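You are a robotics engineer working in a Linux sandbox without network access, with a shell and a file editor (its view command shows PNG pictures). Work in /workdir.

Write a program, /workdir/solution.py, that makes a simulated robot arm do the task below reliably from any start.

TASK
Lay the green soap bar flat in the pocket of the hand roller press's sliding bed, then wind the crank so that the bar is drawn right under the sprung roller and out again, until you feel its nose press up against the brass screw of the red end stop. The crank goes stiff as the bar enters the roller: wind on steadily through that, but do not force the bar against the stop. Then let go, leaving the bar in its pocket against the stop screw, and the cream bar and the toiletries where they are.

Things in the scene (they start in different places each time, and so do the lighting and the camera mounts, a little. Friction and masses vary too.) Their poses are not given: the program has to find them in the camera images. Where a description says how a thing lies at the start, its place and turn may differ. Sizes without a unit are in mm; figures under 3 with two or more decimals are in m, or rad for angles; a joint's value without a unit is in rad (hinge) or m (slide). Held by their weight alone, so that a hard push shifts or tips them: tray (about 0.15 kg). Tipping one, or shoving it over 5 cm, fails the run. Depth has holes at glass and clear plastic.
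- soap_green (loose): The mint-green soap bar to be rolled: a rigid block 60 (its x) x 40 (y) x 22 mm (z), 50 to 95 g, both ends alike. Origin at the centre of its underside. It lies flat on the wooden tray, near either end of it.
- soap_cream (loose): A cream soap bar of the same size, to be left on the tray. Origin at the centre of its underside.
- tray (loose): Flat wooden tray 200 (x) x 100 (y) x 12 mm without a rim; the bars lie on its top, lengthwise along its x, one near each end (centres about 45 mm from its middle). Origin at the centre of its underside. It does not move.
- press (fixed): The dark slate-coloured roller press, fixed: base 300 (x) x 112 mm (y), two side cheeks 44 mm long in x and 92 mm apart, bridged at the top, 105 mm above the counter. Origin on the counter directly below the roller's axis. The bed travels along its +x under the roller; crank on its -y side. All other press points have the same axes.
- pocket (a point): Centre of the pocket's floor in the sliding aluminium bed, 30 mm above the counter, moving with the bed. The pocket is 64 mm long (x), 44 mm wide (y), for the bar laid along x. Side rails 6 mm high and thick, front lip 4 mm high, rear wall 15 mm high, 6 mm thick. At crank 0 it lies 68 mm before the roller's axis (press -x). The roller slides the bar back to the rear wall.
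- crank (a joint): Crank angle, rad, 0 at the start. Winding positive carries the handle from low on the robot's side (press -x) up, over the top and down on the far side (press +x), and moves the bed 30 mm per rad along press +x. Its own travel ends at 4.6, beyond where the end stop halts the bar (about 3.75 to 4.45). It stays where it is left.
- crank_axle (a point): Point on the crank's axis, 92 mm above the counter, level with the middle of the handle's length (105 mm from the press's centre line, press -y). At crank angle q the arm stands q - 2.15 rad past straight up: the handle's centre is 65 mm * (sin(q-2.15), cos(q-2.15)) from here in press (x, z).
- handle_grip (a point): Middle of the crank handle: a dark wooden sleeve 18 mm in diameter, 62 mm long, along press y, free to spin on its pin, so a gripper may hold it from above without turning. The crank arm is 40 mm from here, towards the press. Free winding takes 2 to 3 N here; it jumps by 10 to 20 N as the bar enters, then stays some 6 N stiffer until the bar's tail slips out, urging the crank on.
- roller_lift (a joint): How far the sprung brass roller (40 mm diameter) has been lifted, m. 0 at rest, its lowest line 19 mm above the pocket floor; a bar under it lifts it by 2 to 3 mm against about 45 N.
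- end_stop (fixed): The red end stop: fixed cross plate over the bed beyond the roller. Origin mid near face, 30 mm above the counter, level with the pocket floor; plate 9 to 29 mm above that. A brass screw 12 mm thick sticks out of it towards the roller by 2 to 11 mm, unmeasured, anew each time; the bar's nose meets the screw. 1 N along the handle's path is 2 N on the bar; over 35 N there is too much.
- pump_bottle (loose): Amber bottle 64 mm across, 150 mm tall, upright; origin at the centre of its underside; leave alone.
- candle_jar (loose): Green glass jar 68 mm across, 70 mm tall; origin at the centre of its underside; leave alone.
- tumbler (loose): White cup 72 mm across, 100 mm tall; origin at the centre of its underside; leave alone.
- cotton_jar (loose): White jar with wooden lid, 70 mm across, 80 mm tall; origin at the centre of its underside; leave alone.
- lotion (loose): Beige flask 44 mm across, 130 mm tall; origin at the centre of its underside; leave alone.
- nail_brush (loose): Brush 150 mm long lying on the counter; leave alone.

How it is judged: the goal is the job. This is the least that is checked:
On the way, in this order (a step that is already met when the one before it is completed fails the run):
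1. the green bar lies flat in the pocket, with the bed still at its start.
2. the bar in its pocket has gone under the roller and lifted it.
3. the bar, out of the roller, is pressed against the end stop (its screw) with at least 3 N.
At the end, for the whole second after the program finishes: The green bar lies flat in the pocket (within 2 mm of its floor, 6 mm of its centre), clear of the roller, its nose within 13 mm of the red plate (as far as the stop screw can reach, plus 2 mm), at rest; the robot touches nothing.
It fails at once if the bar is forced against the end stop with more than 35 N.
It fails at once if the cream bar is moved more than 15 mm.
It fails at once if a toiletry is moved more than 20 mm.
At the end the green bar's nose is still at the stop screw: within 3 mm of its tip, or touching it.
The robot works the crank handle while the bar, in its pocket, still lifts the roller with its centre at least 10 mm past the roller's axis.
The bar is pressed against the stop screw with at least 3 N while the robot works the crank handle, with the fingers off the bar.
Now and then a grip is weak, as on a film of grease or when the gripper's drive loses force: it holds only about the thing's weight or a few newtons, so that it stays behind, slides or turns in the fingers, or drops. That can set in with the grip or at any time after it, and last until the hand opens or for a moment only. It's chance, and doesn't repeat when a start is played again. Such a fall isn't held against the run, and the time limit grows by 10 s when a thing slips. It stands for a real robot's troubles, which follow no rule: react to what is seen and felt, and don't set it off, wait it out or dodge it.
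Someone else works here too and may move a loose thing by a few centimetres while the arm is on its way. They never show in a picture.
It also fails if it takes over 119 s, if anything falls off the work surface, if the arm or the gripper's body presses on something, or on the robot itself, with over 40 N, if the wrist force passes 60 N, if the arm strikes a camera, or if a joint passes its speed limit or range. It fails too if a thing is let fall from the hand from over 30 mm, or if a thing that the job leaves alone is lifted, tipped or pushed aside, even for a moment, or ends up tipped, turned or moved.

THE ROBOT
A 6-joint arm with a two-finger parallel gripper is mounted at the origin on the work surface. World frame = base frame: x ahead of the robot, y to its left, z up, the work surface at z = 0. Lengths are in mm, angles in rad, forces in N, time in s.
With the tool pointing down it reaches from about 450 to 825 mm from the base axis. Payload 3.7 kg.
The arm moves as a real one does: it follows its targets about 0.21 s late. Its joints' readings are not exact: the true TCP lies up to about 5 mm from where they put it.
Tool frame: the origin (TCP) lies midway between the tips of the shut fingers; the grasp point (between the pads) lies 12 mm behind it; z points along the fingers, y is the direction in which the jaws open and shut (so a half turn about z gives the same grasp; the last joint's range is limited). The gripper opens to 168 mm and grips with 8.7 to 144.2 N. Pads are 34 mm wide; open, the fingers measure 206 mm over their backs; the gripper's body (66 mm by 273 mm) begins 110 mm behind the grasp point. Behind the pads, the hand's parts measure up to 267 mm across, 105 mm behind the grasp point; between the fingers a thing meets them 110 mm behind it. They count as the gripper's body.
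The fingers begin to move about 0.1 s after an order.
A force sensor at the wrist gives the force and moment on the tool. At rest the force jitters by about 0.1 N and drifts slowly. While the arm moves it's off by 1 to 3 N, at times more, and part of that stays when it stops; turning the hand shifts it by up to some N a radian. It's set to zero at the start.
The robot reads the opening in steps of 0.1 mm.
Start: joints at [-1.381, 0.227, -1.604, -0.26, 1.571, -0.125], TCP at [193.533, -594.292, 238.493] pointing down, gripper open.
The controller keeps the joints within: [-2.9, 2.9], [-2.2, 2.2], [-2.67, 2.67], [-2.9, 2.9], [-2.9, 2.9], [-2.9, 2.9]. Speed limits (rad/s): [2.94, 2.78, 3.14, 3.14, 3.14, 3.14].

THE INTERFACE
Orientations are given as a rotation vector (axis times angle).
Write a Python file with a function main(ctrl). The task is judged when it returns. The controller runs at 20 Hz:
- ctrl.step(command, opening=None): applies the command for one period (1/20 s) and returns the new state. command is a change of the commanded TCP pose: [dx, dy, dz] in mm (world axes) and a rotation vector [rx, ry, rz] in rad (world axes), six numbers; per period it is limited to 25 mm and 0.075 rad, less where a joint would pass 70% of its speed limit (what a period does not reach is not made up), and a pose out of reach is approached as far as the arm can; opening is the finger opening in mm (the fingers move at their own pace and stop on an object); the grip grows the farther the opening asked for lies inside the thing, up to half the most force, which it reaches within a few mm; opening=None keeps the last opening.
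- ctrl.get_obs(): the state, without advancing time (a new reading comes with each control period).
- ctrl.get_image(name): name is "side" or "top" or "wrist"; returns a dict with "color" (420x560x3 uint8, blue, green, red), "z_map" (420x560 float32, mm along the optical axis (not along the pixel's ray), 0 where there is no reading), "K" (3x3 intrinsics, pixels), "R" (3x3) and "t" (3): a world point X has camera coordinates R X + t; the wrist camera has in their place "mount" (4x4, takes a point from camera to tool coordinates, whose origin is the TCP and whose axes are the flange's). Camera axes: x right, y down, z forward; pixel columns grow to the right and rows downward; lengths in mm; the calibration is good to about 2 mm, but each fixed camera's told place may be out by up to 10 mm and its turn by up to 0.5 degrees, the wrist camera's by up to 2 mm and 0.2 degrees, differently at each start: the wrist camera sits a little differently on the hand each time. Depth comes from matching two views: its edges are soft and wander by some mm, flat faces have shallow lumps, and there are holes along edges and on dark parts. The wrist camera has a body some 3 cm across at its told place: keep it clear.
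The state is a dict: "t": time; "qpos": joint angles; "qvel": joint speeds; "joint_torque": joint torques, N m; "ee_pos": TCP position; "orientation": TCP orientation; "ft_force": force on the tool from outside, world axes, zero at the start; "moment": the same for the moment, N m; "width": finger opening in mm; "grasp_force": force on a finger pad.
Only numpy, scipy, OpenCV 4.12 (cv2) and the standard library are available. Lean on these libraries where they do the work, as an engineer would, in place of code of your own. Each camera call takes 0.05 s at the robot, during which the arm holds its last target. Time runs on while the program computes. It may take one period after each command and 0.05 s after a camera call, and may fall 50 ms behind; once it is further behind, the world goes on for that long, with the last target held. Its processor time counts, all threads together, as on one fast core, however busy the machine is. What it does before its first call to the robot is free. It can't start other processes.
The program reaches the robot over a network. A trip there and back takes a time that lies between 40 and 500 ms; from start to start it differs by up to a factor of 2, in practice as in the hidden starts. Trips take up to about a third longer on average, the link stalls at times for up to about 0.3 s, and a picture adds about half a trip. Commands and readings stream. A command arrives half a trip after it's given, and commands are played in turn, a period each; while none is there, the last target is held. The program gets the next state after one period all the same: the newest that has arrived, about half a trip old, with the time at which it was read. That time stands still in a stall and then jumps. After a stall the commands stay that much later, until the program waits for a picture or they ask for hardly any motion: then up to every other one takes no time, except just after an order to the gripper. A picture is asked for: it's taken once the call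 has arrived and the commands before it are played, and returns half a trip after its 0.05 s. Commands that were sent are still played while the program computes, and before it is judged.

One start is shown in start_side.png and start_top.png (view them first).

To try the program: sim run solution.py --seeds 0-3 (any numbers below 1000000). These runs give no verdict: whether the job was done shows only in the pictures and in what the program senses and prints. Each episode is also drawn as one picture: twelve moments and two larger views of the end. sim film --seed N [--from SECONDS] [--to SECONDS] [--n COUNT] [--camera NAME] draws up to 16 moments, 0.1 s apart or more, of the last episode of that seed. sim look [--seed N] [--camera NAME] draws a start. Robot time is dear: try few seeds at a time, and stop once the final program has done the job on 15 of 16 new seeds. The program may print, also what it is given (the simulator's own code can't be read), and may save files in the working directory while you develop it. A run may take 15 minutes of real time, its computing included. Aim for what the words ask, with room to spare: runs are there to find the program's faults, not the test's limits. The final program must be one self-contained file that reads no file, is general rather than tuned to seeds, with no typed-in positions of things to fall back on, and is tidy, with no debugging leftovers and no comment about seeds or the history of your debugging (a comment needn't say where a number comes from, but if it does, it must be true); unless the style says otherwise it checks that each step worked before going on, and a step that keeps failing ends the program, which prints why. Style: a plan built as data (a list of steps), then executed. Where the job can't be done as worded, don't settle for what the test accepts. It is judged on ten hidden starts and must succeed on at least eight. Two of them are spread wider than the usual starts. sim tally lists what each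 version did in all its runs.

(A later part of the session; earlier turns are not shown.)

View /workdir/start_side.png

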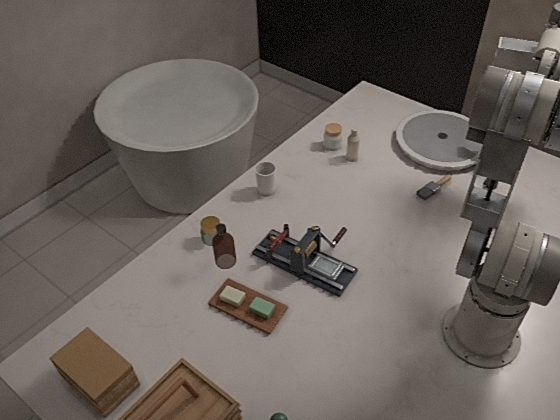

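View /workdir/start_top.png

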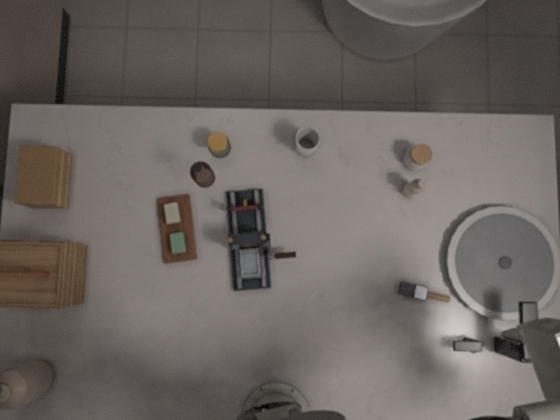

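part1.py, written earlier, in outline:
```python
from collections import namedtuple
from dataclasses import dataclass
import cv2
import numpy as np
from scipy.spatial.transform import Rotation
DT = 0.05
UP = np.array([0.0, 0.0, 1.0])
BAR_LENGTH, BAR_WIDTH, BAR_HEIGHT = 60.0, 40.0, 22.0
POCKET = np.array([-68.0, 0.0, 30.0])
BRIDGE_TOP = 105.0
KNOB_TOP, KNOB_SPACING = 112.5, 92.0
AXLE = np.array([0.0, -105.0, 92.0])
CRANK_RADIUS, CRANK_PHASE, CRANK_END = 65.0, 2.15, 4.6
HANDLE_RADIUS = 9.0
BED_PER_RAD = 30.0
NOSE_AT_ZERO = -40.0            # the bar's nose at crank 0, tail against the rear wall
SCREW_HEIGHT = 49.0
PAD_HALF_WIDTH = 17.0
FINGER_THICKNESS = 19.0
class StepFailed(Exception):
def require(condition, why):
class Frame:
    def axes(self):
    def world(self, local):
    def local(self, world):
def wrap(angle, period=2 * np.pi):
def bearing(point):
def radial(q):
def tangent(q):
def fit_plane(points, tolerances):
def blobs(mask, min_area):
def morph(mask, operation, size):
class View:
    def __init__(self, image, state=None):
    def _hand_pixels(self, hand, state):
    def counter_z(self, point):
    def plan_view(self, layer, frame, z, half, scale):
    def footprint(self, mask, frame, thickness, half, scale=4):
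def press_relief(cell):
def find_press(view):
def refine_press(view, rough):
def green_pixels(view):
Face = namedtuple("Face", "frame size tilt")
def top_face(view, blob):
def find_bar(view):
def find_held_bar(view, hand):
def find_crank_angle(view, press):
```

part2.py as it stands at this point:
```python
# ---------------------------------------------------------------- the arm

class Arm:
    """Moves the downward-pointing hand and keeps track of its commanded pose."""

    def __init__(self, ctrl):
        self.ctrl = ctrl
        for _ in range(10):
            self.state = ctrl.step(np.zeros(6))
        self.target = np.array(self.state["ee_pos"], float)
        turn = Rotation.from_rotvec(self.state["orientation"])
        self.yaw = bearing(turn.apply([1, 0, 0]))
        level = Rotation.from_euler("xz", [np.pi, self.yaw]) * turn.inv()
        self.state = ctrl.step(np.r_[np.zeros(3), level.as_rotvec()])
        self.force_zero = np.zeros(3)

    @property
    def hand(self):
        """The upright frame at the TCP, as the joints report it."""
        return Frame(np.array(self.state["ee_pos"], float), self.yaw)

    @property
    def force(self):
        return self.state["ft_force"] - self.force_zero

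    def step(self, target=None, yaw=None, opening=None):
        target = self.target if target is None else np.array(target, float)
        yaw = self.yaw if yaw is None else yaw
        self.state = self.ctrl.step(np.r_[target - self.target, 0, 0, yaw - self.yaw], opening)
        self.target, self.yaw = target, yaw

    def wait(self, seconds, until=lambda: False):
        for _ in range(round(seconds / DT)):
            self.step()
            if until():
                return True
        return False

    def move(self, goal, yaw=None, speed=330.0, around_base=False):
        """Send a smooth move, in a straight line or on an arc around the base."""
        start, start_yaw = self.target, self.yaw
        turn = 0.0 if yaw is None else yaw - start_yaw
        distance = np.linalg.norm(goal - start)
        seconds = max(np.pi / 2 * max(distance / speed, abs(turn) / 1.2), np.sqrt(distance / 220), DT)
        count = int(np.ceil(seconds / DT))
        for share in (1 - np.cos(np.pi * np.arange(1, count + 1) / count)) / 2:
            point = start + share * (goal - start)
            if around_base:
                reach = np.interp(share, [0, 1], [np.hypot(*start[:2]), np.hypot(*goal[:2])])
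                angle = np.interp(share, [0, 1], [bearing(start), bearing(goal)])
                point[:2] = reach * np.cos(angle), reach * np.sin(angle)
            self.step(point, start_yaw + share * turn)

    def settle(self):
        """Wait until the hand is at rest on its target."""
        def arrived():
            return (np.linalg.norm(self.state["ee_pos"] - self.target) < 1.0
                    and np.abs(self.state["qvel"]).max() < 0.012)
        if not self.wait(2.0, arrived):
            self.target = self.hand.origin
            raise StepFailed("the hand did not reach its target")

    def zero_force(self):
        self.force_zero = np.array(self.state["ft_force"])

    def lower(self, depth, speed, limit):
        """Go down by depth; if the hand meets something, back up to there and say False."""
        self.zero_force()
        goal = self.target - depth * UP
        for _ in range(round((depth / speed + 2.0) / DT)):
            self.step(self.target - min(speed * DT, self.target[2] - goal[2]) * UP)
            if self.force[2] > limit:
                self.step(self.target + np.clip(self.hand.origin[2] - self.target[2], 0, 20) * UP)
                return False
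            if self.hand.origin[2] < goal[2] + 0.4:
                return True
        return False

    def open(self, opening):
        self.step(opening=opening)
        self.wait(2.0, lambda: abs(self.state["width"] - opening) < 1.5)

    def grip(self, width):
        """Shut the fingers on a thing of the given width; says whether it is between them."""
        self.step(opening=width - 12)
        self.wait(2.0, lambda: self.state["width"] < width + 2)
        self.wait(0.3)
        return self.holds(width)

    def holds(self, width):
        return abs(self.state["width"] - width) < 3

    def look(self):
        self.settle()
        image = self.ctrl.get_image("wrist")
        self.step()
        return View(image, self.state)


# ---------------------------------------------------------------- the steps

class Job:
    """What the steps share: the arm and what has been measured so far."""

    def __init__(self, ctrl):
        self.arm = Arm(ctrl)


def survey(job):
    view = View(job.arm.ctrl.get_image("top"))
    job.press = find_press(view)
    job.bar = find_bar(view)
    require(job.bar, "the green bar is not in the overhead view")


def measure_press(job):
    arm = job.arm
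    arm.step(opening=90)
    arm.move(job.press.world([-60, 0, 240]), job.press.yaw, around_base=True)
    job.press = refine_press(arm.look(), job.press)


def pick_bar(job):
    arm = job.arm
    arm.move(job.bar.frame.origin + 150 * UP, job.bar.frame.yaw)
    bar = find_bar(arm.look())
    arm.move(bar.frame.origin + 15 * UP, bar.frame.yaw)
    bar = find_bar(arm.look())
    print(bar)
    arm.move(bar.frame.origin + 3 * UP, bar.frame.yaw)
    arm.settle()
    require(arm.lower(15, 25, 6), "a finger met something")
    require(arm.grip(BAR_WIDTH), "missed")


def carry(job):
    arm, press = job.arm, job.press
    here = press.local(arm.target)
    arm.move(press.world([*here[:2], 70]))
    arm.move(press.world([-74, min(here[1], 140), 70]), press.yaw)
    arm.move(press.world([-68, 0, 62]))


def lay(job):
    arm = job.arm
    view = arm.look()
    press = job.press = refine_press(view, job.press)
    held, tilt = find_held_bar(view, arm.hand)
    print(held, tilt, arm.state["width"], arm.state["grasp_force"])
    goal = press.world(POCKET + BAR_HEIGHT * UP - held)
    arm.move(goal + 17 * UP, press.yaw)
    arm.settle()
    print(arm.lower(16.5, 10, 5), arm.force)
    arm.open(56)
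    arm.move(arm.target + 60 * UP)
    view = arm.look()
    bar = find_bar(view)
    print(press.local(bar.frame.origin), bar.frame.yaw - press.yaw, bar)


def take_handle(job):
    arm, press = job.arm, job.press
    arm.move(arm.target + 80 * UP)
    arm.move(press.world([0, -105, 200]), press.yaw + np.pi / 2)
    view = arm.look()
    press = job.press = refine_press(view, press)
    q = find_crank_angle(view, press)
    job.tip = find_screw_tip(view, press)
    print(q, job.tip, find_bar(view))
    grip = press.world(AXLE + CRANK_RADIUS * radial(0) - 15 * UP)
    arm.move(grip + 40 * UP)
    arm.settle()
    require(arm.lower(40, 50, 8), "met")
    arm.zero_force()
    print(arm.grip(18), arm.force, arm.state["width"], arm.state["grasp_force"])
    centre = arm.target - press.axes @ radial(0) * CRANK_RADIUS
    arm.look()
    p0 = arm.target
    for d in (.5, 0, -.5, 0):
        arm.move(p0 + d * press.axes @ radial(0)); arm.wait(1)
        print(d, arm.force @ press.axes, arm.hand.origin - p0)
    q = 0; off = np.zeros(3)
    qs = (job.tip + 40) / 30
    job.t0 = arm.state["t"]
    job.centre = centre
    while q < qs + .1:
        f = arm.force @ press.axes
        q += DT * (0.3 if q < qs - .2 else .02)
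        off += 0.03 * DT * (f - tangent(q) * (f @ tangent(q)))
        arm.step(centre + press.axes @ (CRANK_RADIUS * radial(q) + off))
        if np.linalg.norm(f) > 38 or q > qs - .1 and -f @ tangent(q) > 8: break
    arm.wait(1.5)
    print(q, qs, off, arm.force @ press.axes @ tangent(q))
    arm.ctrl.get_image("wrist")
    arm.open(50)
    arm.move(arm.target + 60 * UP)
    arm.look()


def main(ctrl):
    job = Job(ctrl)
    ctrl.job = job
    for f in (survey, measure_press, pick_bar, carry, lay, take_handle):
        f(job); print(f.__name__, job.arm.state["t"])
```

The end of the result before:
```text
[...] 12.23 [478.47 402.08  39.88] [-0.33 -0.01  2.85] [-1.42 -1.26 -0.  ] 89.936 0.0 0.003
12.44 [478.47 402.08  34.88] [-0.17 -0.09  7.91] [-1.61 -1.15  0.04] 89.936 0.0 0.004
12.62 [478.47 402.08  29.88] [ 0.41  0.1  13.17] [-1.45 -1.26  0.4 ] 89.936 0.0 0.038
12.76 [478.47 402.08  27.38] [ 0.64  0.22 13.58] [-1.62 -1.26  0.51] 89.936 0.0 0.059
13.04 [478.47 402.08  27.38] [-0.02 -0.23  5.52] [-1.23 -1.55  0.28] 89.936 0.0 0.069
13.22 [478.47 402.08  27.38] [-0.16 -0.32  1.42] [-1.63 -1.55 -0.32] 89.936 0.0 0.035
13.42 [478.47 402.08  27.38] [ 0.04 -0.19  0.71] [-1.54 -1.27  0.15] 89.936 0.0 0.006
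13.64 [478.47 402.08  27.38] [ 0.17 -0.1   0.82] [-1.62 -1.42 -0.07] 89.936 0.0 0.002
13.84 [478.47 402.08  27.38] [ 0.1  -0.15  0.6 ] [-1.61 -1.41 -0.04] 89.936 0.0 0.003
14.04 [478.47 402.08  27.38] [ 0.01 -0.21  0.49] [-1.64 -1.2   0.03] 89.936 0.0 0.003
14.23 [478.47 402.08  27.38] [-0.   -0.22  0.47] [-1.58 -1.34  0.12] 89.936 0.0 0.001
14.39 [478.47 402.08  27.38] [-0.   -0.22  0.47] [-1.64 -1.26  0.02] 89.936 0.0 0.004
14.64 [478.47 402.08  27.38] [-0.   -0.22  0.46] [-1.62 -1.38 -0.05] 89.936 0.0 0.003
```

```bash
cd /workdir; python3 - <<'E'
s=open('part2.py').read()
s=s.replace("if self.hand.origin[2] < goal[2] + 0.4:","if self.hand.origin[2] < goal[2] + 0.7:")
s=s.replace("""    job.press = refine_press(arm.look(), job.press)
""","""    job.press = refine_press(arm.look(), job.press)
    arm.wait(0.3)
    arm.target = arm.hand.origin
""")
open('part2.py','w').write(s)
E
cat part1.py part2.py hook.py > dev.py; sim run dev.py --seeds 0
```

```text
seed 0: ran (68.83 s)
  peaks (forces smoothed over 0.04 s; joint_speed as a share of its limit): {'wrist_N': 23.11, 'joint_speed': 0.4}
  printed:
    survey 0.4083
    measure_press 5.6417
    Face(frame=Frame(origin=array([478.34, 401.84,  39.31]), yaw=np.float64(0.6578886069865172)), size=(58.87879180908203, 38.50320053100586), tilt=np.float64(0.004276224964814128))
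    pick_bar 14.3333
    carry 16.8167
    [-0.5  -0.93 12.  ] 0.003979227978124417 39.565999999999995 72.0946991443634
    True [ 0.09  0.29 -0.15]
    [-67.45  -0.11  52.24] -0.0001372811546115904 Face(frame=Frame(origin=array([430.14,  33.  ,  56.82]), yaw=np.float64(-0.20464182553554172)), size=(59.717926025390625, 39.987457275390625), tilt=np.float64(0.00485955032615676))
    lay 24.0583
    -0.009999999999999842 84.0 Face(frame=Frame(origin=array([431.52,  33.75,  57.68]), yaw=np.float64(-0.2034930709993359)), size=(59.35273361206055, 39.37675857543945), tilt=np.float64(0.008318034687068073))
    True [-8.32  2.03 11.22] 17.228 72.10122585296631
    0.5 [-6.43  0.04  9.79] [-0.37  0.03 -0.16]
    0 [-6.5   0.13  9.79] [-0.37  0.03 -0.15]
    -0.5 [-8.02  0.19 11.58] [-0.35  0.03 -0.18]
    0 [-8.01  0.26 11.57] [-0.35  0.02 -0.18]
    4.187000000000067 4.133333333333334 [-1.89  0.21 -0.95] -12.043367564703283
    take_handle 67.2167
    saved 36470
seed 0 drawn, picture: /workdir/pics/film_4_0.png
1 run
```

```bash
cd /workdir; cat > cr.py <<'E'
import pickle,numpy as np,sys,cv2
from part1 import *
np.set_printoptions(precision=2,suppress=True,linewidth=200)
log,ims,j=pickle.load(open(f'd/r{sys.argv[1]}.pk','rb'))
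pr=Frame(*j['press']);A=pr.axes
p=log[9][2]['ee_pos'].copy()+[0.04,-.2,.5];a,b,st=map(float,sys.argv[2:5]);f0=None
for i,(c,op,o) in enumerate(log):
    if i>9:p+=c[:3]
    if o['width']>30:f0=o['ft_force']
    if a<=o['t']<=b and i%st==0:
        e=(o['ee_pos']-j['centre'])@A;c=(p-j['centre'])@A;an=lambda e:(np.arctan2(e[0],e[2])+2.15)
        q=an(e);f=(o['ft_force']-f0)@A
        print(f"{o['t']:.2f} qc {an(c):.3f} q {q:.3f} rc {np.hypot(c[0],c[2]):.2f} r {np.hypot(e[0],e[2]):.2f} Ft {-f@tangent(q):5.1f} Fr {f@radial(q):5.1f} Fy {f[1]:5.1f} w {o['width']:.1f} g {o['grasp_force']:.0f}")
E
python3 cr.py 36470 30 57 6;python3 cr.py 36470 57 66 3; python3 -c "
import pickle,cv2,numpy as np
_,ims,_=pickle.load(open('d/r36470.pk','rb'))
im=[i['color'] for i in ims[2:]];im+=[im[0]*0]*9
cv2.imwrite('m.png',np.vstack([np.hstack(im[i:i+3]) for i in (0,3,6)]))"
```

View /workdir/m.png

```text
30.08 qc 0.660 q 0.677 rc 54.58 r 54.08 Ft   0.0 Fr   0.0 Fy   0.0 w 56.1 g 0
30.46 qc 0.432 q 0.662 rc 54.99 r 54.51 Ft   0.0 Fr   0.0 Fy   0.0 w 56.1 g 0
30.77 qc 0.178 q 0.596 rc 59.09 r 53.71 Ft   0.0 Fr   0.0 Fy   0.0 w 56.1 g 0
31.06 qc 0.000 q 0.327 rc 65.00 r 56.44 Ft   0.0 Fr   0.0 Fy   0.0 w 56.1 g 0
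31.33 qc 0.000 q 0.113 rc 65.00 r 60.86 Ft   0.0 Fr   0.0 Fy   0.0 w 56.1 g 0
31.65 qc 0.000 q 0.005 rc 65.00 r 64.94 Ft   0.0 Fr   0.0 Fy   0.0 w 56.1 g 0
31.82 qc 0.000 q 0.006 rc 65.00 r 64.24 Ft   0.0 Fr   0.0 Fy   0.0 w 56.1 g 0
32.27 qc 0.000 q 0.001 rc 65.00 r 65.37 Ft -15.2 Fr   0.5 Fy  -1.0 w 17.2 g 72
32.52 qc 0.000 q 0.001 rc 65.00 r 65.38 Ft -13.8 Fr   1.4 Fy   0.3 w 17.2 g 72
33.28 qc 0.000 q 0.001 rc 65.50 r 65.38 Ft -13.9 Fr   1.5 Fy   0.2 w 17.2 g 72
33.55 qc 0.000 q 0.001 rc 65.50 r 65.39 Ft -12.7 Fr   0.9 Fy   0.2 w 17.2 g 72
33.89 qc 0.000 q 0.001 rc 65.50 r 65.39 Ft -11.6 Fr   0.4 Fy   0.1 w 17.2 g 72
34.17 qc 0.000 q 0.001 rc 65.00 r 65.39 Ft -11.6 Fr   0.3 Fy   0.1 w 17.2 g 72
34.39 qc 0.000 q 0.001 rc 65.00 r 65.39 Ft -11.5 Fr   0.4 Fy   0.1 w 17.2 g 72
34.74 qc 0.000 q 0.001 rc 65.00 r 65.39 Ft -11.5 Fr   0.4 Fy   0.1 w 17.2 g 72
35.09 qc 0.000 q 0.001 rc 65.00 r 65.39 Ft -11.5 Fr   0.3 Fy   0.0 w 17.2 g 72
35.37 qc 0.000 q 0.001 rc 64.50 r 65.39 Ft -11.5 Fr   0.3 Fy   0.1 w 17.2 g 72
35.62 qc 0.000 q 0.001 rc 64.50 r 65.40 Ft -12.2 Fr  -0.2 Fy   0.1 w 17.2 g 72
35.96 qc 0.000 q 0.001 rc 64.50 r 65.39 Ft -13.6 Fr   0.8 Fy   0.3 w 17.2 g 72
36.27 qc 0.000 q 0.001 rc 65.00 r 65.39 Ft -13.8 Fr   0.7 Fy   0.2 w 17.2 g 72
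36.58 qc 0.000 q 0.001 rc 65.00 r 65.39 Ft -13.8 Fr   0.7 Fy   0.2 w 17.2 g 72
36.85 qc 0.000 q 0.001 rc 65.00 r 65.39 Ft -13.8 Fr   0.8 Fy   0.2 w 17.2 g 72
37.17 qc 0.000 q 0.001 rc 65.00 r 65.39 Ft -13.8 Fr   0.7 Fy   0.2 w 17.2 g 72
37.48 qc 0.060 q 0.001 rc 65.00 r 65.39 Ft -13.7 Fr   0.7 Fy   0.3 w 17.2 g 72
37.79 qc 0.150 q 0.010 rc 65.02 r 65.43 Ft   3.6 Fr  -0.8 Fy  -1.8 w 17.2 g 72
38.08 qc 0.240 q 0.092 rc 65.02 r 65.42 Ft   3.5 Fr   2.4 Fy  -2.0 w 17.2 g 72
38.36 qc 0.330 q 0.173 rc 65.04 r 65.45 Ft   3.8 Fr   4.1 Fy  -2.2 w 17.2 g 72
38.69 qc 0.420 q 0.272 rc 65.07 r 65.48 Ft   4.4 Fr   5.4 Fy  -2.0 w 17.2 g 72
38.98 qc 0.510 q 0.355 rc 65.10 r 65.57 Ft   4.0 Fr   3.4 Fy  -1.4 w 17.2 g 72
39.29 qc 0.600 q 0.441 rc 65.13 r 65.58 Ft   4.0 Fr   5.8 Fy  -2.0 w 17.2 g 72
39.58 qc 0.689 q 0.524 rc 65.18 r 65.63 Ft   4.2 Fr   6.1 Fy  -1.6 w 17.2 g 72
39.88 qc 0.779 q 0.614 rc 65.22 r 65.68 Ft   3.9 Fr   6.3 Fy  -1.8 w 17.2 g 72
40.17 qc 0.869 q 0.698 rc 65.26 r 65.73 Ft   3.9 Fr   7.1 Fy  -1.1 w 17.2 g 72
40.49 qc 0.958 q 0.793 rc 65.32 r 65.76 Ft   3.9 Fr   7.7 Fy  -0.4 w 17.2 g 72
40.77 qc 1.048 q 0.873 rc 65.37 r 65.78 Ft   4.0 Fr   9.5 Fy   0.7 w 17.2 g 72
41.09 qc 1.137 q 0.969 rc 65.44 r 65.78 Ft   3.6 Fr  11.6 Fy   1.0 w 17.2 g 72
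41.39 qc 1.227 q 1.038 rc 65.47 r 66.13 Ft  17.6 Fr  -6.0 Fy   0.2 w 17.2 g 72
41.68 qc 1.316 q 1.124 rc 65.37 r 66.02 Ft  18.5 Fr   2.8 Fy  -1.1 w 17.2 g 72
41.93 qc 1.406 q 1.205 rc 65.37 r 65.85 Ft  14.9 Fr  12.4 Fy  -0.4 w 17.2 g 72
42.25 qc 1.495 q 1.325 rc 65.47 r 65.72 Ft  10.4 Fr  17.3 Fy   2.4 w 17.2 g 72
42.57 qc 1.584 q 1.441 rc 65.53 r 65.86 Ft   9.6 Fr   7.5 Fy   1.8 w 17.2 g 72
42.88 qc 1.674 q 1.530 rc 65.52 r 66.00 Ft   9.1 Fr  -1.7 Fy   2.0 w 17.2 g 72
43.11 qc 1.763 q 1.595 rc 65.44 r 66.05 Ft   9.2 Fr  -5.1 Fy   1.8 w 17.2 g 72
43.49 qc 1.852 q 1.705 rc 65.33 r 66.03 Ft   9.1 Fr  -6.8 Fy   1.7 w 17.2 g 72
43.76 qc 1.942 q 1.782 rc 65.21 r 66.00 Ft   8.9 Fr  -6.6 Fy   1.7 w 17.2 g 72
44.07 qc 2.032 q 1.873 rc 65.09 r 65.93 Ft   8.8 Fr  -6.8 Fy   1.4 w 17.2 g 72
44.36 qc 2.122 q 1.958 rc 64.97 r 65.87 Ft   9.5 Fr  -6.9 Fy   1.8 w 17.2 g 72
44.68 qc 2.212 q 2.053 rc 64.85 r 65.79 Ft   8.6 Fr  -6.8 Fy   1.8 w 17.2 g 72
44.91 qc 2.302 q 2.118 rc 64.74 r 65.72 Ft   8.3 Fr  -5.6 Fy   2.3 w 17.2 g 72
45.28 qc 2.393 q 2.228 rc 64.64 r 65.60 Ft   8.7 Fr  -5.0 Fy   2.1 w 17.2 g 72
45.53 qc 2.483 q 2.303 rc 64.54 r 65.53 Ft   8.4 Fr  -5.5 Fy   1.7 w 17.2 g 72
45.88 qc 2.574 q 2.407 rc 64.44 r 65.42 Ft   8.5 Fr  -5.9 Fy   1.8 w 17.2 g 72
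46.16 qc 2.665 q 2.489 rc 64.35 r 65.34 Ft   8.1 Fr  -6.2 Fy   2.3 w 17.2 g 72
46.48 qc 2.756 q 2.586 rc 64.25 r 65.24 Ft   7.8 Fr  -7.0 Fy   2.7 w 17.2 g 72
46.78 qc 2.847 q 2.676 rc 64.16 r 65.15 Ft   8.1 Fr  -7.2 Fy   2.6 w 17.2 g 72
47.03 qc 2.938 q 2.751 rc 64.07 r 65.08 Ft   7.8 Fr  -7.5 Fy   2.3 w 17.2 g 72
47.38 qc 3.029 q 2.856 rc 63.98 r 64.98 Ft   7.9 Fr  -7.8 Fy   2.7 w 17.2 g 72
47.61 qc 3.121 q 2.923 rc 63.90 r 64.92 Ft   7.7 Fr  -8.8 Fy   2.2 w 17.2 g 72
47.97 qc 3.212 q 3.031 rc 63.82 r 64.83 Ft   7.4 Fr  -8.5 Fy   2.7 w 17.2 g 72
48.29 qc 3.304 q 3.128 rc 63.75 r 64.74 Ft   7.3 Fr  -9.5 Fy   2.2 w 17.2 g 72
48.57 qc 3.396 q 3.211 rc 63.69 r 64.68 Ft   7.7 Fr -10.3 Fy   2.4 w 17.2 g 72
48.84 qc 3.488 q 3.293 rc 63.63 r 64.63 Ft   6.8 Fr -10.5 Fy   2.2 w 17.2 g 72
49.19 qc 3.580 q 3.399 rc 63.58 r 64.55 Ft   3.6 Fr -10.8 Fy   2.4 w 17.2 g 72
49.49 qc 3.672 q 3.490 rc 63.54 r 64.55 Ft   0.4 Fr -13.6 Fy   2.0 w 17.2 g 72
49.79 qc 3.764 q 3.581 rc 63.50 r 64.46 Ft  -3.4 Fr -11.6 Fy   2.2 w 17.2 g 72
50.05 qc 3.856 q 3.656 rc 63.47 r 64.50 Ft   1.6 Fr -14.7 Fy   2.6 w 17.2 g 72
50.38 qc 3.948 q 3.754 rc 63.43 r 64.48 Ft   1.6 Fr -15.2 Fy   2.0 w 17.2 g 72
50.67 qc 3.969 q 3.839 rc 63.32 r 64.48 Ft   1.6 Fr -16.1 Fy   0.9 w 17.2 g 72
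50.98 qc 3.975 q 3.919 rc 63.18 r 64.45 Ft   1.2 Fr -14.7 Fy  -0.3 w 17.2 g 72
51.28 qc 3.981 q 3.930 rc 63.05 r 64.46 Ft   1.5 Fr -14.8 Fy  -0.4 w 17.2 g 72
51.56 qc 3.987 q 3.934 rc 62.93 r 64.45 Ft   1.4 Fr -13.7 Fy  -0.5 w 17.2 g 72
51.87 qc 3.994 q 3.938 rc 62.82 r 64.43 Ft   1.5 Fr -12.6 Fy  -0.8 w 17.2 g 72
52.15 qc 4.000 q 3.941 rc 62.72 r 64.42 Ft   1.5 Fr -11.8 Fy  -0.9 w 17.2 g 72
52.48 qc 4.006 q 3.945 rc 62.63 r 64.41 Ft   1.5 Fr -10.6 Fy  -1.2 w 17.2 g 72
52.77 qc 4.012 q 3.949 rc 62.54 r 64.40 Ft   1.3 Fr  -9.6 Fy  -1.2 w 17.2 g 72
53.09 qc 4.019 q 3.953 rc 62.47 r 64.39 Ft   1.3 Fr  -8.8 Fy  -1.4 w 17.2 g 72
53.38 qc 4.025 q 3.957 rc 62.40 r 64.38 Ft   1.3 Fr  -8.0 Fy  -1.4 w 17.2 g 72
53.68 qc 4.031 q 3.961 rc 62.34 r 64.37 Ft   1.5 Fr  -7.3 Fy  -1.6 w 17.2 g 72
53.91 qc 4.038 q 3.965 rc 62.28 r 64.36 Ft   1.5 Fr  -6.8 Fy  -1.7 w 17.2 g 72
54.28 qc 4.044 q 3.970 rc 62.23 r 64.35 Ft   1.6 Fr  -6.0 Fy  -1.9 w 17.2 g 72
54.58 qc 4.050 q 3.974 rc 62.19 r 64.35 Ft   1.7 Fr  -5.5 Fy  -2.0 w 17.2 g 72
54.88 qc 4.056 q 3.987 rc 62.16 r 64.17 Ft   1.5 Fr   4.1 Fy  -0.6 w 17.2 g 72
55.15 qc 4.063 q 4.002 rc 62.24 r 64.07 Ft   1.2 Fr   9.3 Fy  -0.0 w 17.2 g 72
55.43 qc 4.069 q 4.007 rc 62.33 r 64.07 Ft   1.3 Fr   9.4 Fy   0.1 w 17.2 g 72
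55.73 qc 4.075 q 4.014 rc 62.42 r 64.07 Ft   1.2 Fr   9.0 Fy   0.0 w 17.2 g 72
56.06 qc 4.081 q 4.023 rc 62.51 r 64.08 Ft   1.4 Fr   8.1 Fy  -0.1 w 17.2 g 72
56.39 qc 4.088 q 4.030 rc 62.59 r 64.09 Ft   1.4 Fr   7.5 Fy  -0.2 w 17.2 g 72
56.69 qc 4.094 q 4.038 rc 62.66 r 64.10 Ft   1.4 Fr   6.9 Fy  -0.4 w 17.2 g 72
56.97 qc 4.100 q 4.045 rc 62.73 r 64.11 Ft   1.6 Fr   6.0 Fy  -0.2 w 17.2 g 72
57.13 qc 4.103 q 4.049 rc 62.76 r 64.11 Ft   1.5 Fr   5.6 Fy  -0.3 w 17.2 g 72
57.29 qc 4.106 q 4.053 rc 62.79 r 64.12 Ft   1.8 Fr   5.6 Fy  -0.4 w 17.2 g 72
57.36 qc 4.109 q 4.055 rc 62.82 r 64.12 Ft   1.5 Fr   5.5 Fy  -0.5 w 17.2 g 72
57.58 qc 4.112 q 4.060 rc 62.85 r 64.13 Ft   1.8 Fr   5.2 Fy  -0.3 w 17.2 g 72
57.70 qc 4.115 q 4.063 rc 62.88 r 64.13 Ft   1.5 Fr   4.7 Fy  -0.4 w 17.2 g 72
57.88 qc 4.118 q 4.067 rc 62.90 r 64.12 Ft   1.6 Fr   5.1 Fy  -0.6 w 17.2 g 72
57.98 qc 4.122 q 4.070 rc 62.93 r 64.11 Ft   1.7 Fr   5.7 Fy  -0.2 w 17.2 g 72
58.17 qc 4.125 q 4.075 rc 62.96 r 64.12 Ft   1.7 Fr   5.1 Fy  -0.5 w 17.2 g 72
58.33 qc 4.128 q 4.079 rc 62.99 r 64.12 Ft   1.6 Fr   4.8 Fy  -0.3 w 17.2 g 72
58.49 qc 4.131 q 4.083 rc 63.01 r 64.13 Ft   1.6 Fr   4.6 Fy  -0.4 w 17.2 g 72
58.60 qc 4.134 q 4.085 rc 63.04 r 64.11 Ft   1.6 Fr   5.4 Fy  -0.1 w 17.2 g 72
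58.73 qc 4.137 q 4.088 rc 63.07 r 64.12 Ft   1.6 Fr   5.2 Fy  -0.2 w 17.2 g 72
58.91 qc 4.140 q 4.093 rc 63.10 r 64.12 Ft   1.5 Fr   5.2 Fy  -0.1 w 17.2 g 72
59.08 qc 4.143 q 4.097 rc 63.12 r 64.12 Ft   1.5 Fr   4.7 Fy  -0.4 w 17.2 g 72
59.24 qc 4.146 q 4.102 rc 63.15 r 64.11 Ft   1.5 Fr   5.3 Fy  -0.1 w 17.2 g 72
59.38 qc 4.149 q 4.105 rc 63.18 r 64.12 Ft   1.6 Fr   5.1 Fy  -0.1 w 17.2 g 72
59.48 qc 4.152 q 4.107 rc 63.21 r 64.12 Ft   1.4 Fr   5.0 Fy  -0.3 w 17.2 g 72
59.64 qc 4.155 q 4.111 rc 63.23 r 64.11 Ft   1.5 Fr   5.4 Fy  -0.4 w 17.2 g 72
59.82 qc 4.159 q 4.116 rc 63.26 r 64.11 Ft   1.4 Fr   5.1 Fy  -0.3 w 17.2 g 72
59.96 qc 4.162 q 4.119 rc 63.29 r 64.12 Ft   1.5 Fr   5.1 Fy  -0.4 w 17.2 g 72
60.12 qc 4.165 q 4.124 rc 63.32 r 64.11 Ft   1.5 Fr   5.5 Fy  -0.4 w 17.2 g 72
60.21 qc 4.168 q 4.127 rc 63.35 r 64.11 Ft   1.5 Fr   5.4 Fy  -0.2 w 17.2 g 72
60.41 qc 4.171 q 4.131 rc 63.38 r 64.12 Ft   1.5 Fr   4.7 Fy  -0.3 w 17.2 g 72
60.57 qc 4.174 q 4.136 rc 63.41 r 64.10 Ft   1.4 Fr   5.7 Fy  -0.3 w 17.2 g 72
60.73 qc 4.177 q 4.140 rc 63.44 r 64.11 Ft   1.5 Fr   5.4 Fy  -0.4 w 17.2 g 72
60.89 qc 4.180 q 4.144 rc 63.46 r 64.11 Ft   1.6 Fr   5.0 Fy  -0.4 w 17.2 g 72
61.04 qc 4.183 q 4.148 rc 63.49 r 64.10 Ft   1.6 Fr   5.5 Fy  -0.7 w 17.2 g 72
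61.17 qc 4.186 q 4.152 rc 63.52 r 64.10 Ft   1.5 Fr   5.7 Fy  -0.5 w 17.2 g 72
61.30 qc 4.189 q 4.155 rc 63.55 r 64.10 Ft   1.6 Fr   5.5 Fy  -0.5 w 17.2 g 72
61.49 qc 4.192 q 4.159 rc 63.58 r 64.11 Ft   1.7 Fr   4.9 Fy  -0.5 w 17.2 g 72
61.64 qc 4.195 q 4.164 rc 63.61 r 64.09 Ft   1.5 Fr   5.9 Fy  -0.7 w 17.2 g 72
61.78 qc 4.198 q 4.169 rc 63.64 r 64.10 Ft   1.6 Fr   5.6 Fy  -0.1 w 17.2 g 72
61.93 qc 4.201 q 4.172 rc 63.67 r 64.10 Ft   1.6 Fr   5.3 Fy  -0.3 w 17.2 g 72
62.09 qc 4.204 q 4.176 rc 63.70 r 64.11 Ft   1.7 Fr   4.9 Fy  -0.3 w 17.2 g 72
62.23 qc 4.208 q 4.178 rc 63.72 r 64.13 Ft   3.7 Fr   3.7 Fy   0.0 w 17.2 g 72
62.27 qc 4.211 q 4.179 rc 63.74 r 64.14 Ft   4.9 Fr   3.2 Fy   0.4 w 17.2 g 72
62.47 qc 4.214 q 4.181 rc 63.76 r 64.18 Ft   8.1 Fr   0.5 Fy   1.1 w 17.2 g 72
62.66 qc 4.214 q 4.182 rc 63.76 r 64.23 Ft   9.5 Fr  -2.1 Fy   1.3 w 17.2 g 72
62.83 qc 4.214 q 4.184 rc 63.76 r 64.28 Ft  11.3 Fr  -5.1 Fy   1.9 w 17.2 g 72
62.93 qc 4.214 q 4.184 rc 63.76 r 64.30 Ft  12.0 Fr  -6.2 Fy   2.0 w 17.2 g 72
63.14 qc 4.214 q 4.185 rc 63.76 r 64.31 Ft  12.1 Fr  -6.5 Fy   2.0 w 17.2 g 72
63.26 qc 4.214 q 4.185 rc 63.76 r 64.31 Ft  12.0 Fr  -6.5 Fy   2.0 w 17.2 g 72
63.43 qc 4.214 q 4.185 rc 63.76 r 64.31 Ft  12.0 Fr  -6.4 Fy   1.9 w 17.2 g 72
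63.59 qc 4.214 q 4.185 rc 63.76 r 64.31 Ft  12.0 Fr  -6.1 Fy   2.0 w 17.2 g 72
63.69 qc 4.214 q 4.186 rc 63.76 r 64.30 Ft  11.8 Fr  -6.3 Fy   1.8 w 17.2 g 72
63.89 qc 4.214 q 4.186 rc 63.76 r 64.30 Ft  11.8 Fr  -6.0 Fy   1.9 w 17.2 g 72
64.03 qc 4.214 q 4.186 rc 63.76 r 64.30 Ft  11.6 Fr  -5.9 Fy   1.8 w 17.2 g 72
64.63 qc 4.214 q 4.187 rc 63.76 r 64.29 Ft  11.3 Fr  -5.4 Fy   1.6 w 17.2 g 72
64.72 qc 4.214 q 4.187 rc 63.76 r 64.29 Ft  11.3 Fr  -5.4 Fy   1.5 w 17.2 g 72
64.93 qc 4.214 q 4.214 rc 63.76 r 63.67 Ft  -0.3 Fr  -0.1 Fy   0.1 w 29.2 g 0
65.06 qc 4.214 q 4.224 rc 63.76 r 63.57 Ft   0.0 Fr   0.0 Fy   0.0 w 46.6 g 0
65.19 qc 4.197 q 4.224 rc 63.19 r 63.57 Ft   0.0 Fr   0.0 Fy   0.0 w 49.8 g 0
65.38 qc 3.942 q 4.225 rc 57.57 r 63.54 Ft   0.0 Fr   0.0 Fy   0.0 w 49.9 g 0
65.51 qc 3.505 q 4.226 rc 57.50 r 63.53 Ft   0.0 Fr   0.0 Fy   0.0 w 49.9 g 0
65.57 qc 3.250 q 4.229 rc 63.04 r 63.44 Ft   0.0 Fr   0.0 Fy   0.0 w 49.9 g 0
65.82 qc 3.233 q 4.036 rc 63.60 r 56.61 Ft   0.0 Fr   0.0 Fy   0.0 w 49.9 g 0
65.91 qc 3.233 q 3.802 rc 63.60 r 56.34 Ft   0.0 Fr   0.0 Fy   0.0 w 49.9 g 0
```

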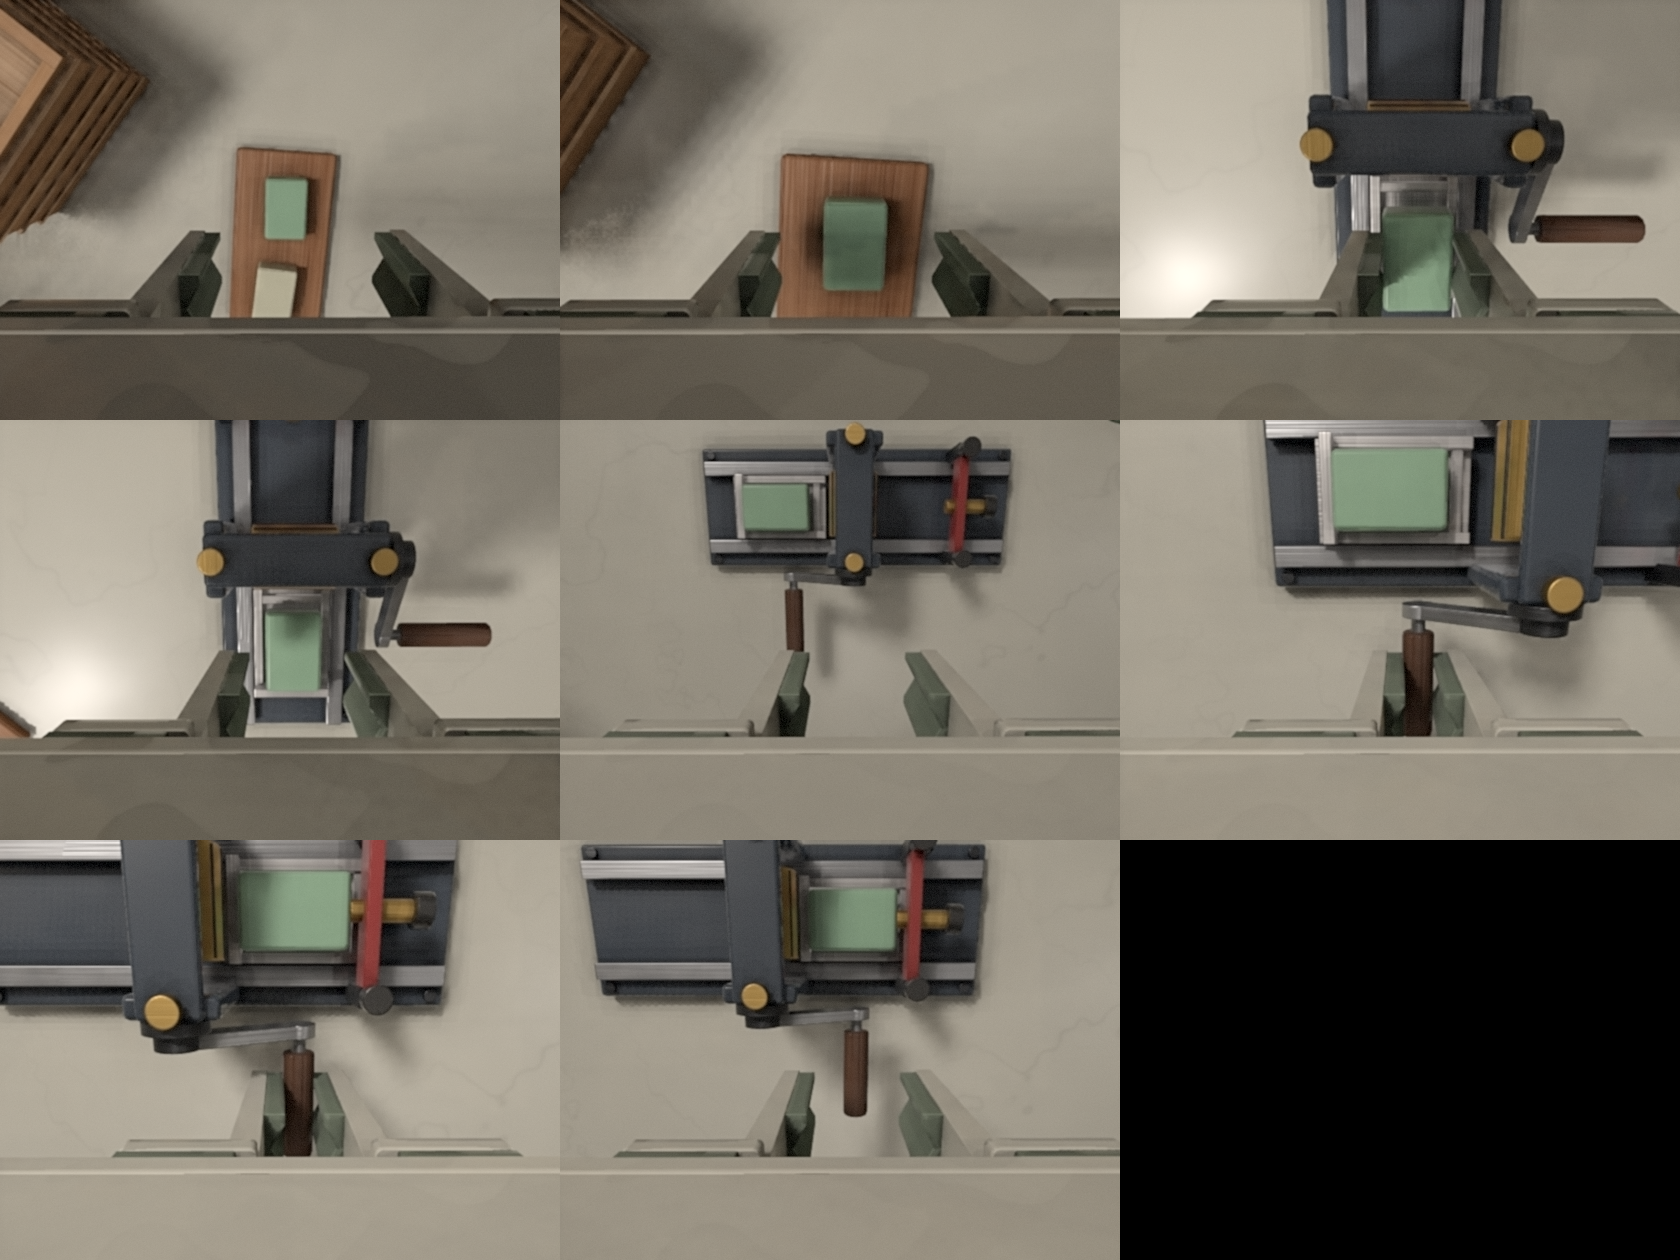

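```bash
cd /workdir; python3 - <<'E'
import pickle,numpy as np
np.set_printoptions(precision=2,suppress=True,linewidth=200)
log,ims,j=pickle.load(open('d/r36470.pk','rb'))
q0=None
for i,(c,op,o) in enumerate(log):
    if 49.5<o['t']<65.3 and i%5==0:
        if q0 is None:q0=o['qpos']
        print(round(o['t'],2),(o['qpos']-q0)*1000,o['joint_torque'],o['ft_force'],o['orientation']*100)
t=np.array([o['t'] for _,_,o in log]);print(np.sort(np.diff(t))[-30:], (np.diff(t)==0).mean())
E
```

```text
49.59 [0. 0. 0. 0. 0. 0.] [  1.51 -38.31  31.77 -14.52   0.09   0.27] [-12.8    3.44  -3.12] [-243.58 -198.36   -0.46]
49.82 [  0.14  12.26  -2.32 -14.65   0.     0.17] [  1.62 -39.15  31.35 -14.31   0.09   0.26] [-12.28   2.58  -2.25] [-243.58 -198.36   -0.47]
50.05 [  0.25  23.99  -5.59 -30.09   0.02   0.17] [  1.51 -37.23  30.81 -14.34   0.04   0.32] [-15.04   3.54   0.69] [243.59 198.38   0.51]
50.34 [  0.28  38.24 -10.88 -49.97   0.01   0.18] [  1.5  -37.17  30.08 -14.14   0.07   0.31] [-15.76   3.24   2.1 ] [243.56 198.37   0.54]
50.54 [  0.28  47.43 -15.29 -63.89  -0.03   0.18] [  1.26 -36.96  29.49 -13.94   0.04   0.32] [-16.45   2.41   2.7 ] [243.54 198.35   0.56]
50.73 [  0.27  55.78 -20.08 -77.42  -0.12   0.17] [  0.82 -36.66  28.84 -13.7    0.09   0.27] [-16.22   1.59   4.23] [243.51 198.32   0.58]
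51.07 [  0.26  65.65 -26.73 -94.32  -0.43   0.17] [  0.28 -37.95  27.88 -13.08   0.21   0.19] [-15.32   0.61   4.61] [243.48 198.29   0.57]
51.3 [  0.26  66.26 -27.91 -96.7   -0.44   0.17] [  0.14 -36.04  27.48 -13.04   0.2    0.19] [-14.93   0.5    4.75] [243.44 198.26   0.62]
51.56 [  0.25  66.7  -28.84 -98.5   -0.47   0.18] [ -0.06 -35.95  27.01 -12.75   0.21   0.17] [-13.93   0.21   4.36] [243.41 198.24   0.65]
51.84 [   0.26   67.07  -29.65 -100.08   -0.5     0.18] [ -0.27 -35.78  26.51 -12.48   0.25   0.15] [-13.14  -0.26   4.16] [243.38 198.21   0.68]
52.07 [   0.26   67.36  -30.23 -101.19   -0.52    0.17] [ -0.41 -35.66  26.16 -12.32   0.24   0.13] [-12.34  -0.43   4.12] [243.36 198.2    0.7 ]
52.34 [   0.25   67.78  -31.05 -102.81   -0.55    0.17] [ -0.66 -35.59  25.72 -12.05   0.27   0.11] [-11.5   -0.9    3.83] [243.34 198.18   0.73]
52.57 [   0.26   68.13  -31.68 -104.05   -0.58    0.18] [ -0.81 -35.48  25.38 -11.88   0.26   0.09] [-10.82  -1.19   3.66] [243.32 198.16   0.75]
52.81 [   0.25   68.48  -32.28 -105.23   -0.6     0.18] [ -0.96 -35.37  25.04 -11.72   0.25   0.06] [-10.19  -1.36   3.56] [243.3  198.15   0.76]
53.09 [   0.25   68.96  -33.09 -106.84   -0.63    0.18] [ -1.22 -35.31  24.67 -11.47   0.29   0.05] [-9.37 -1.61  3.3 ] [243.28 198.13   0.79]
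53.3 [   0.25   69.33  -33.65 -107.98   -0.65    0.17] [ -1.37 -35.2   24.38 -11.34   0.28   0.03] [-8.83 -1.88  3.38] [243.27 198.12   0.8 ]
53.56 [   0.25   69.74  -34.28 -109.26   -0.67    0.18] [ -1.59 -35.04  24.05 -11.19   0.3   -0.  ] [-8.27 -2.1   3.22] [243.25 198.11   0.82]
53.8 [   0.25   70.21  -34.95 -110.63   -0.71    0.18] [ -1.81 -35.08  23.76 -11.03   0.29  -0.01] [-7.79 -2.22  3.09] [243.23 198.09   0.83]
54.07 [   0.25   70.69  -35.61 -111.97   -0.73    0.18] [ -2.01 -35.05  23.48 -10.88   0.31  -0.04] [-7.21 -2.62  3.14] [243.22 198.08   0.85]
54.33 [   0.24   71.13  -36.22 -113.22   -0.76    0.18] [ -2.22 -34.91  23.21 -10.75   0.32  -0.05] [-6.66 -2.68  2.88] [243.21 198.07   0.86]
54.58 [   0.25   71.61  -36.86 -114.54   -0.79    0.18] [ -2.45 -34.79  22.96 -10.62   0.33  -0.08] [-6.26 -2.91  3.12] [243.19 198.06   0.87]
54.83 [   0.1    72.34  -37.93 -116.27   -0.75    0.18] [ -2.6  -32.91  20.5   -9.33   0.22  -0.13] [-0.64 -3.02  1.51] [243.21 198.04   0.87]
55.05 [  -0.28   74.18  -39.23 -118.47   -0.42    0.18] [ -2.75 -34.89  16.99  -7.34  -0.01  -0.19] [ 7.78 -3.7  -1.48] [243.33 198.06   0.84]
55.33 [  -0.35   74.76  -39.93 -119.9    -0.36    0.18] [ -2.94 -33.84  16.89  -7.29  -0.04  -0.22] [ 8.37 -3.75 -1.34] [243.32 198.05   0.86]
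55.59 [  -0.35   75.48  -40.39 -120.98   -0.36    0.18] [ -2.92 -33.82  17.    -7.4   -0.04  -0.23] [ 8.01 -3.73 -1.31] [243.33 198.05   0.85]
55.78 [  -0.37   76.14  -40.72 -121.85   -0.36    0.18] [ -2.9  -33.7   17.15  -7.5   -0.05  -0.23] [ 7.4  -3.62 -1.18] [243.34 198.05   0.84]
56.06 [  -0.39   77.18  -41.25 -123.16   -0.37    0.18] [ -2.85 -34.07  17.4   -7.62  -0.04  -0.23] [ 6.92 -3.64 -0.96] [243.36 198.07   0.81]
56.34 [  -0.4    77.98  -41.7  -124.25   -0.37    0.18] [ -2.85 -34.03  17.62  -7.78  -0.04  -0.26] [ 6.3  -3.53 -1.01] [243.37 198.07   0.8 ]
56.57 [  -0.41   78.76  -42.14 -125.31   -0.39    0.18] [ -2.81 -34.21  17.82  -7.89  -0.05  -0.25] [ 6.05 -3.73 -0.8 ] [243.38 198.08   0.79]
56.84 [  -0.44   79.67  -42.67 -126.56   -0.39    0.17] [ -2.79 -34.16  17.99  -7.99  -0.03  -0.26] [ 5.35 -3.68 -0.52] [243.4  198.09   0.77]
57.08 [  -0.46   80.38  -43.14 -127.61   -0.39    0.18] [ -2.8  -34.21  18.15  -8.11  -0.02  -0.26] [ 4.88 -3.42 -0.44] [243.41 198.09   0.76]
57.33 [  -0.48   81.15  -43.63 -128.73   -0.39    0.18] [ -2.79 -34.25  18.28  -8.2   -0.04  -0.27] [ 4.44 -3.56 -0.25] [243.42 198.1    0.75]
57.58 [  -0.51   81.9   -44.14 -129.86   -0.4     0.18] [ -2.75 -34.28  18.42  -8.29  -0.02  -0.29] [ 4.31 -3.37  0.01] [243.43 198.1    0.73]
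57.83 [  -0.53   82.63  -44.67 -131.     -0.4     0.18] [ -2.76 -34.32  18.56  -8.37  -0.03  -0.29] [ 3.7  -3.37  0.08] [243.44 198.1    0.72]
58.08 [  -0.57   83.41  -45.27 -132.2    -0.39    0.18] [ -2.78 -34.19  18.32  -8.28  -0.07  -0.31] [ 4.24 -3.23 -0.27] [243.46 198.11   0.71]
58.33 [  -0.6    84.18  -45.85 -133.43   -0.4     0.17] [ -2.76 -34.39  18.43  -8.33  -0.06  -0.32] [ 3.9  -3.22 -0.08] [243.47 198.11   0.7 ]
58.58 [  -0.63   84.82  -46.38 -134.43   -0.4     0.17] [ -2.71 -34.42  18.3   -8.24  -0.11  -0.34] [ 4.55 -3.4  -0.41] [243.48 198.12   0.69]
58.78 [  -0.66   85.42  -46.84 -135.41   -0.39    0.05] [ -2.78 -34.41  18.35  -8.31  -0.11  -0.29] [ 4.21 -3.26 -0.35] [243.48 198.13   0.68]
59.08 [  -0.69   86.3   -47.53 -136.84   -0.4     0.05] [ -2.77 -34.42  18.47  -8.41  -0.09  -0.32] [ 3.71 -3.26 -0.22] [243.49 198.14   0.67]
59.33 [  -0.73   87.03  -48.14 -137.99   -0.39    0.05] [ -2.76 -34.47  18.32  -8.33  -0.13  -0.32] [ 4.22 -3.28 -0.47] [243.5  198.14   0.65]
59.51 [  -0.75   87.54  -48.55 -138.82   -0.4     0.04] [ -2.76 -34.46  18.4   -8.39  -0.14  -0.34] [ 3.85 -3.28 -0.33] [243.51 198.14   0.64]
59.82 [  -0.8    88.39  -49.27 -140.18   -0.4    -0.11] [ -2.78 -34.5   18.28  -8.34  -0.16  -0.3 ] [ 4.07 -3.26 -0.61] [243.52 198.17   0.62]
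60.08 [  -0.83   89.13  -49.92 -141.44   -0.4    -0.11] [ -2.77 -34.32  18.23  -8.38  -0.19  -0.32] [ 4.32 -3.54 -0.69] [243.53 198.17   0.61]
60.26 [  -0.86   89.76  -50.43 -142.41   -0.4    -0.11] [ -2.77 -34.62  18.3   -8.37  -0.21  -0.34] [ 4.2  -3.23 -0.48] [243.54 198.18   0.6 ]
60.57 [  -0.93   90.63  -51.22 -143.85   -0.39   -0.27] [ -2.72 -34.61  18.14  -8.31  -0.24  -0.3 ] [ 4.54 -3.36 -0.91] [243.55 198.2    0.58]
60.8 [  -0.95   91.28  -51.76 -144.89   -0.4    -0.27] [ -2.75 -34.62  18.26  -8.4   -0.26  -0.29] [ 4.15 -3.48 -0.7 ] [243.56 198.2    0.57]
61.08 [  -1.     92.02  -52.47 -146.15   -0.4    -0.26] [ -2.69 -34.56  18.16  -8.27  -0.31  -0.35] [ 4.75 -3.71 -1.04] [243.58 198.21   0.55]
61.3 [  -1.03   92.71  -53.04 -147.22   -0.4    -0.39] [ -2.74 -34.65  18.16  -8.36  -0.31  -0.3 ] [ 4.37 -3.56 -0.79] [243.58 198.23   0.54]
61.59 [  -1.06   93.43  -53.7  -148.47   -0.4    -0.39] [ -2.81 -34.18  17.98  -8.42  -0.36  -0.32] [ 3.87 -3.36 -0.51] [243.59 198.23   0.52]
61.83 [  -1.12   94.26  -54.45 -149.73   -0.4    -0.4 ] [ -2.74 -34.76  18.1   -8.37  -0.39  -0.35] [ 4.43 -3.32 -1.06] [243.62 198.24   0.5 ]
62.09 [  -1.16   94.86  -55.04 -150.81   -0.4    -0.53] [ -2.77 -34.62  18.25  -8.45  -0.39  -0.3 ] [ 3.95 -3.27 -0.59] [243.61 198.26   0.49]
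62.27 [  -1.18   95.27  -55.53 -151.86   -0.39   -0.63] [ -3.1  -32.79  16.84  -7.7   -0.64  -0.31] [ 3.96 -2.55  3.01] [243.6  198.26   0.5 ]
62.52 [  -1.18   95.73  -56.12 -153.23   -0.41   -0.69] [ -3.46 -30.8   15.64  -7.03  -0.8   -0.34] [ 2.81 -1.48  7.66] [243.57 198.25   0.53]
62.83 [  -1.17   96.26  -56.85 -155.02   -0.38   -0.69] [ -3.59 -28.99  15.31  -6.86  -0.79  -0.34] [-0.2  -0.21 12.5 ] [243.54 198.23   0.58]
63.08 [  -1.17   96.43  -57.17 -155.74   -0.38   -0.68] [ -3.6  -28.4   15.24  -6.82  -0.79  -0.35] [-0.97  0.17 13.97] [243.52 198.21   0.59]
63.31 [  -1.17   96.46  -57.21 -155.82   -0.39   -0.69] [ -3.62 -28.44  15.23  -6.84  -0.82  -0.33] [-1.04  0.08 13.61] [243.52 198.21   0.59]
63.59 [  -1.17   96.48  -57.23 -155.82   -0.39   -0.69] [ -3.6  -28.51  15.26  -6.87  -0.79  -0.36] [-0.69  0.02 13.52] [243.52 198.21   0.59]
63.78 [  -1.17   96.49  -57.24 -155.82   -0.39   -0.68] [ -3.61 -28.6   15.3   -6.86  -0.81  -0.35] [-0.85 -0.13 13.27] [243.52 198.22   0.59]
64.52 [  -1.18   96.54  -57.27 -155.82   -0.4    -0.69] [ -3.63 -28.86  15.39  -6.85  -0.8   -0.34] [-0.5  -0.29 12.72] [243.53 198.22   0.58]
64.72 [  -1.18   96.55  -57.27 -155.82   -0.4    -0.69] [ -3.6  -28.94  15.41  -6.85  -0.79  -0.36] [-0.49 -0.48 12.59] [243.53 198.22   0.58]
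65.01 [  -1.37   97.91  -59.15 -154.93   -1.59   -0.87] [ -2.94 -37.22  21.04  -7.57  -0.35  -0.28] [-1.2  -2.08 -0.14] [-243.55 -198.24   -0.07]
65.24 [  -1.42   98.02  -59.14 -154.78   -1.59   -0.87] [ -3.01 -36.18  20.99  -7.54  -0.36  -0.28] [-1.02 -2.2  -0.1 ] [-243.54 -198.22   -0.05]
[0.12 0.12 0.12 0.12 0.12 0.13 0.13 0.13 0.14 0.14 0.14 0.16 0.18 0.2  0.2  0.21 0.21 0.22 0.26 0.27 0.43 0.43 0.47 0.48 0.49 0.49 0.5  0.5  0.51 0.55] 0.03980891719745223
```

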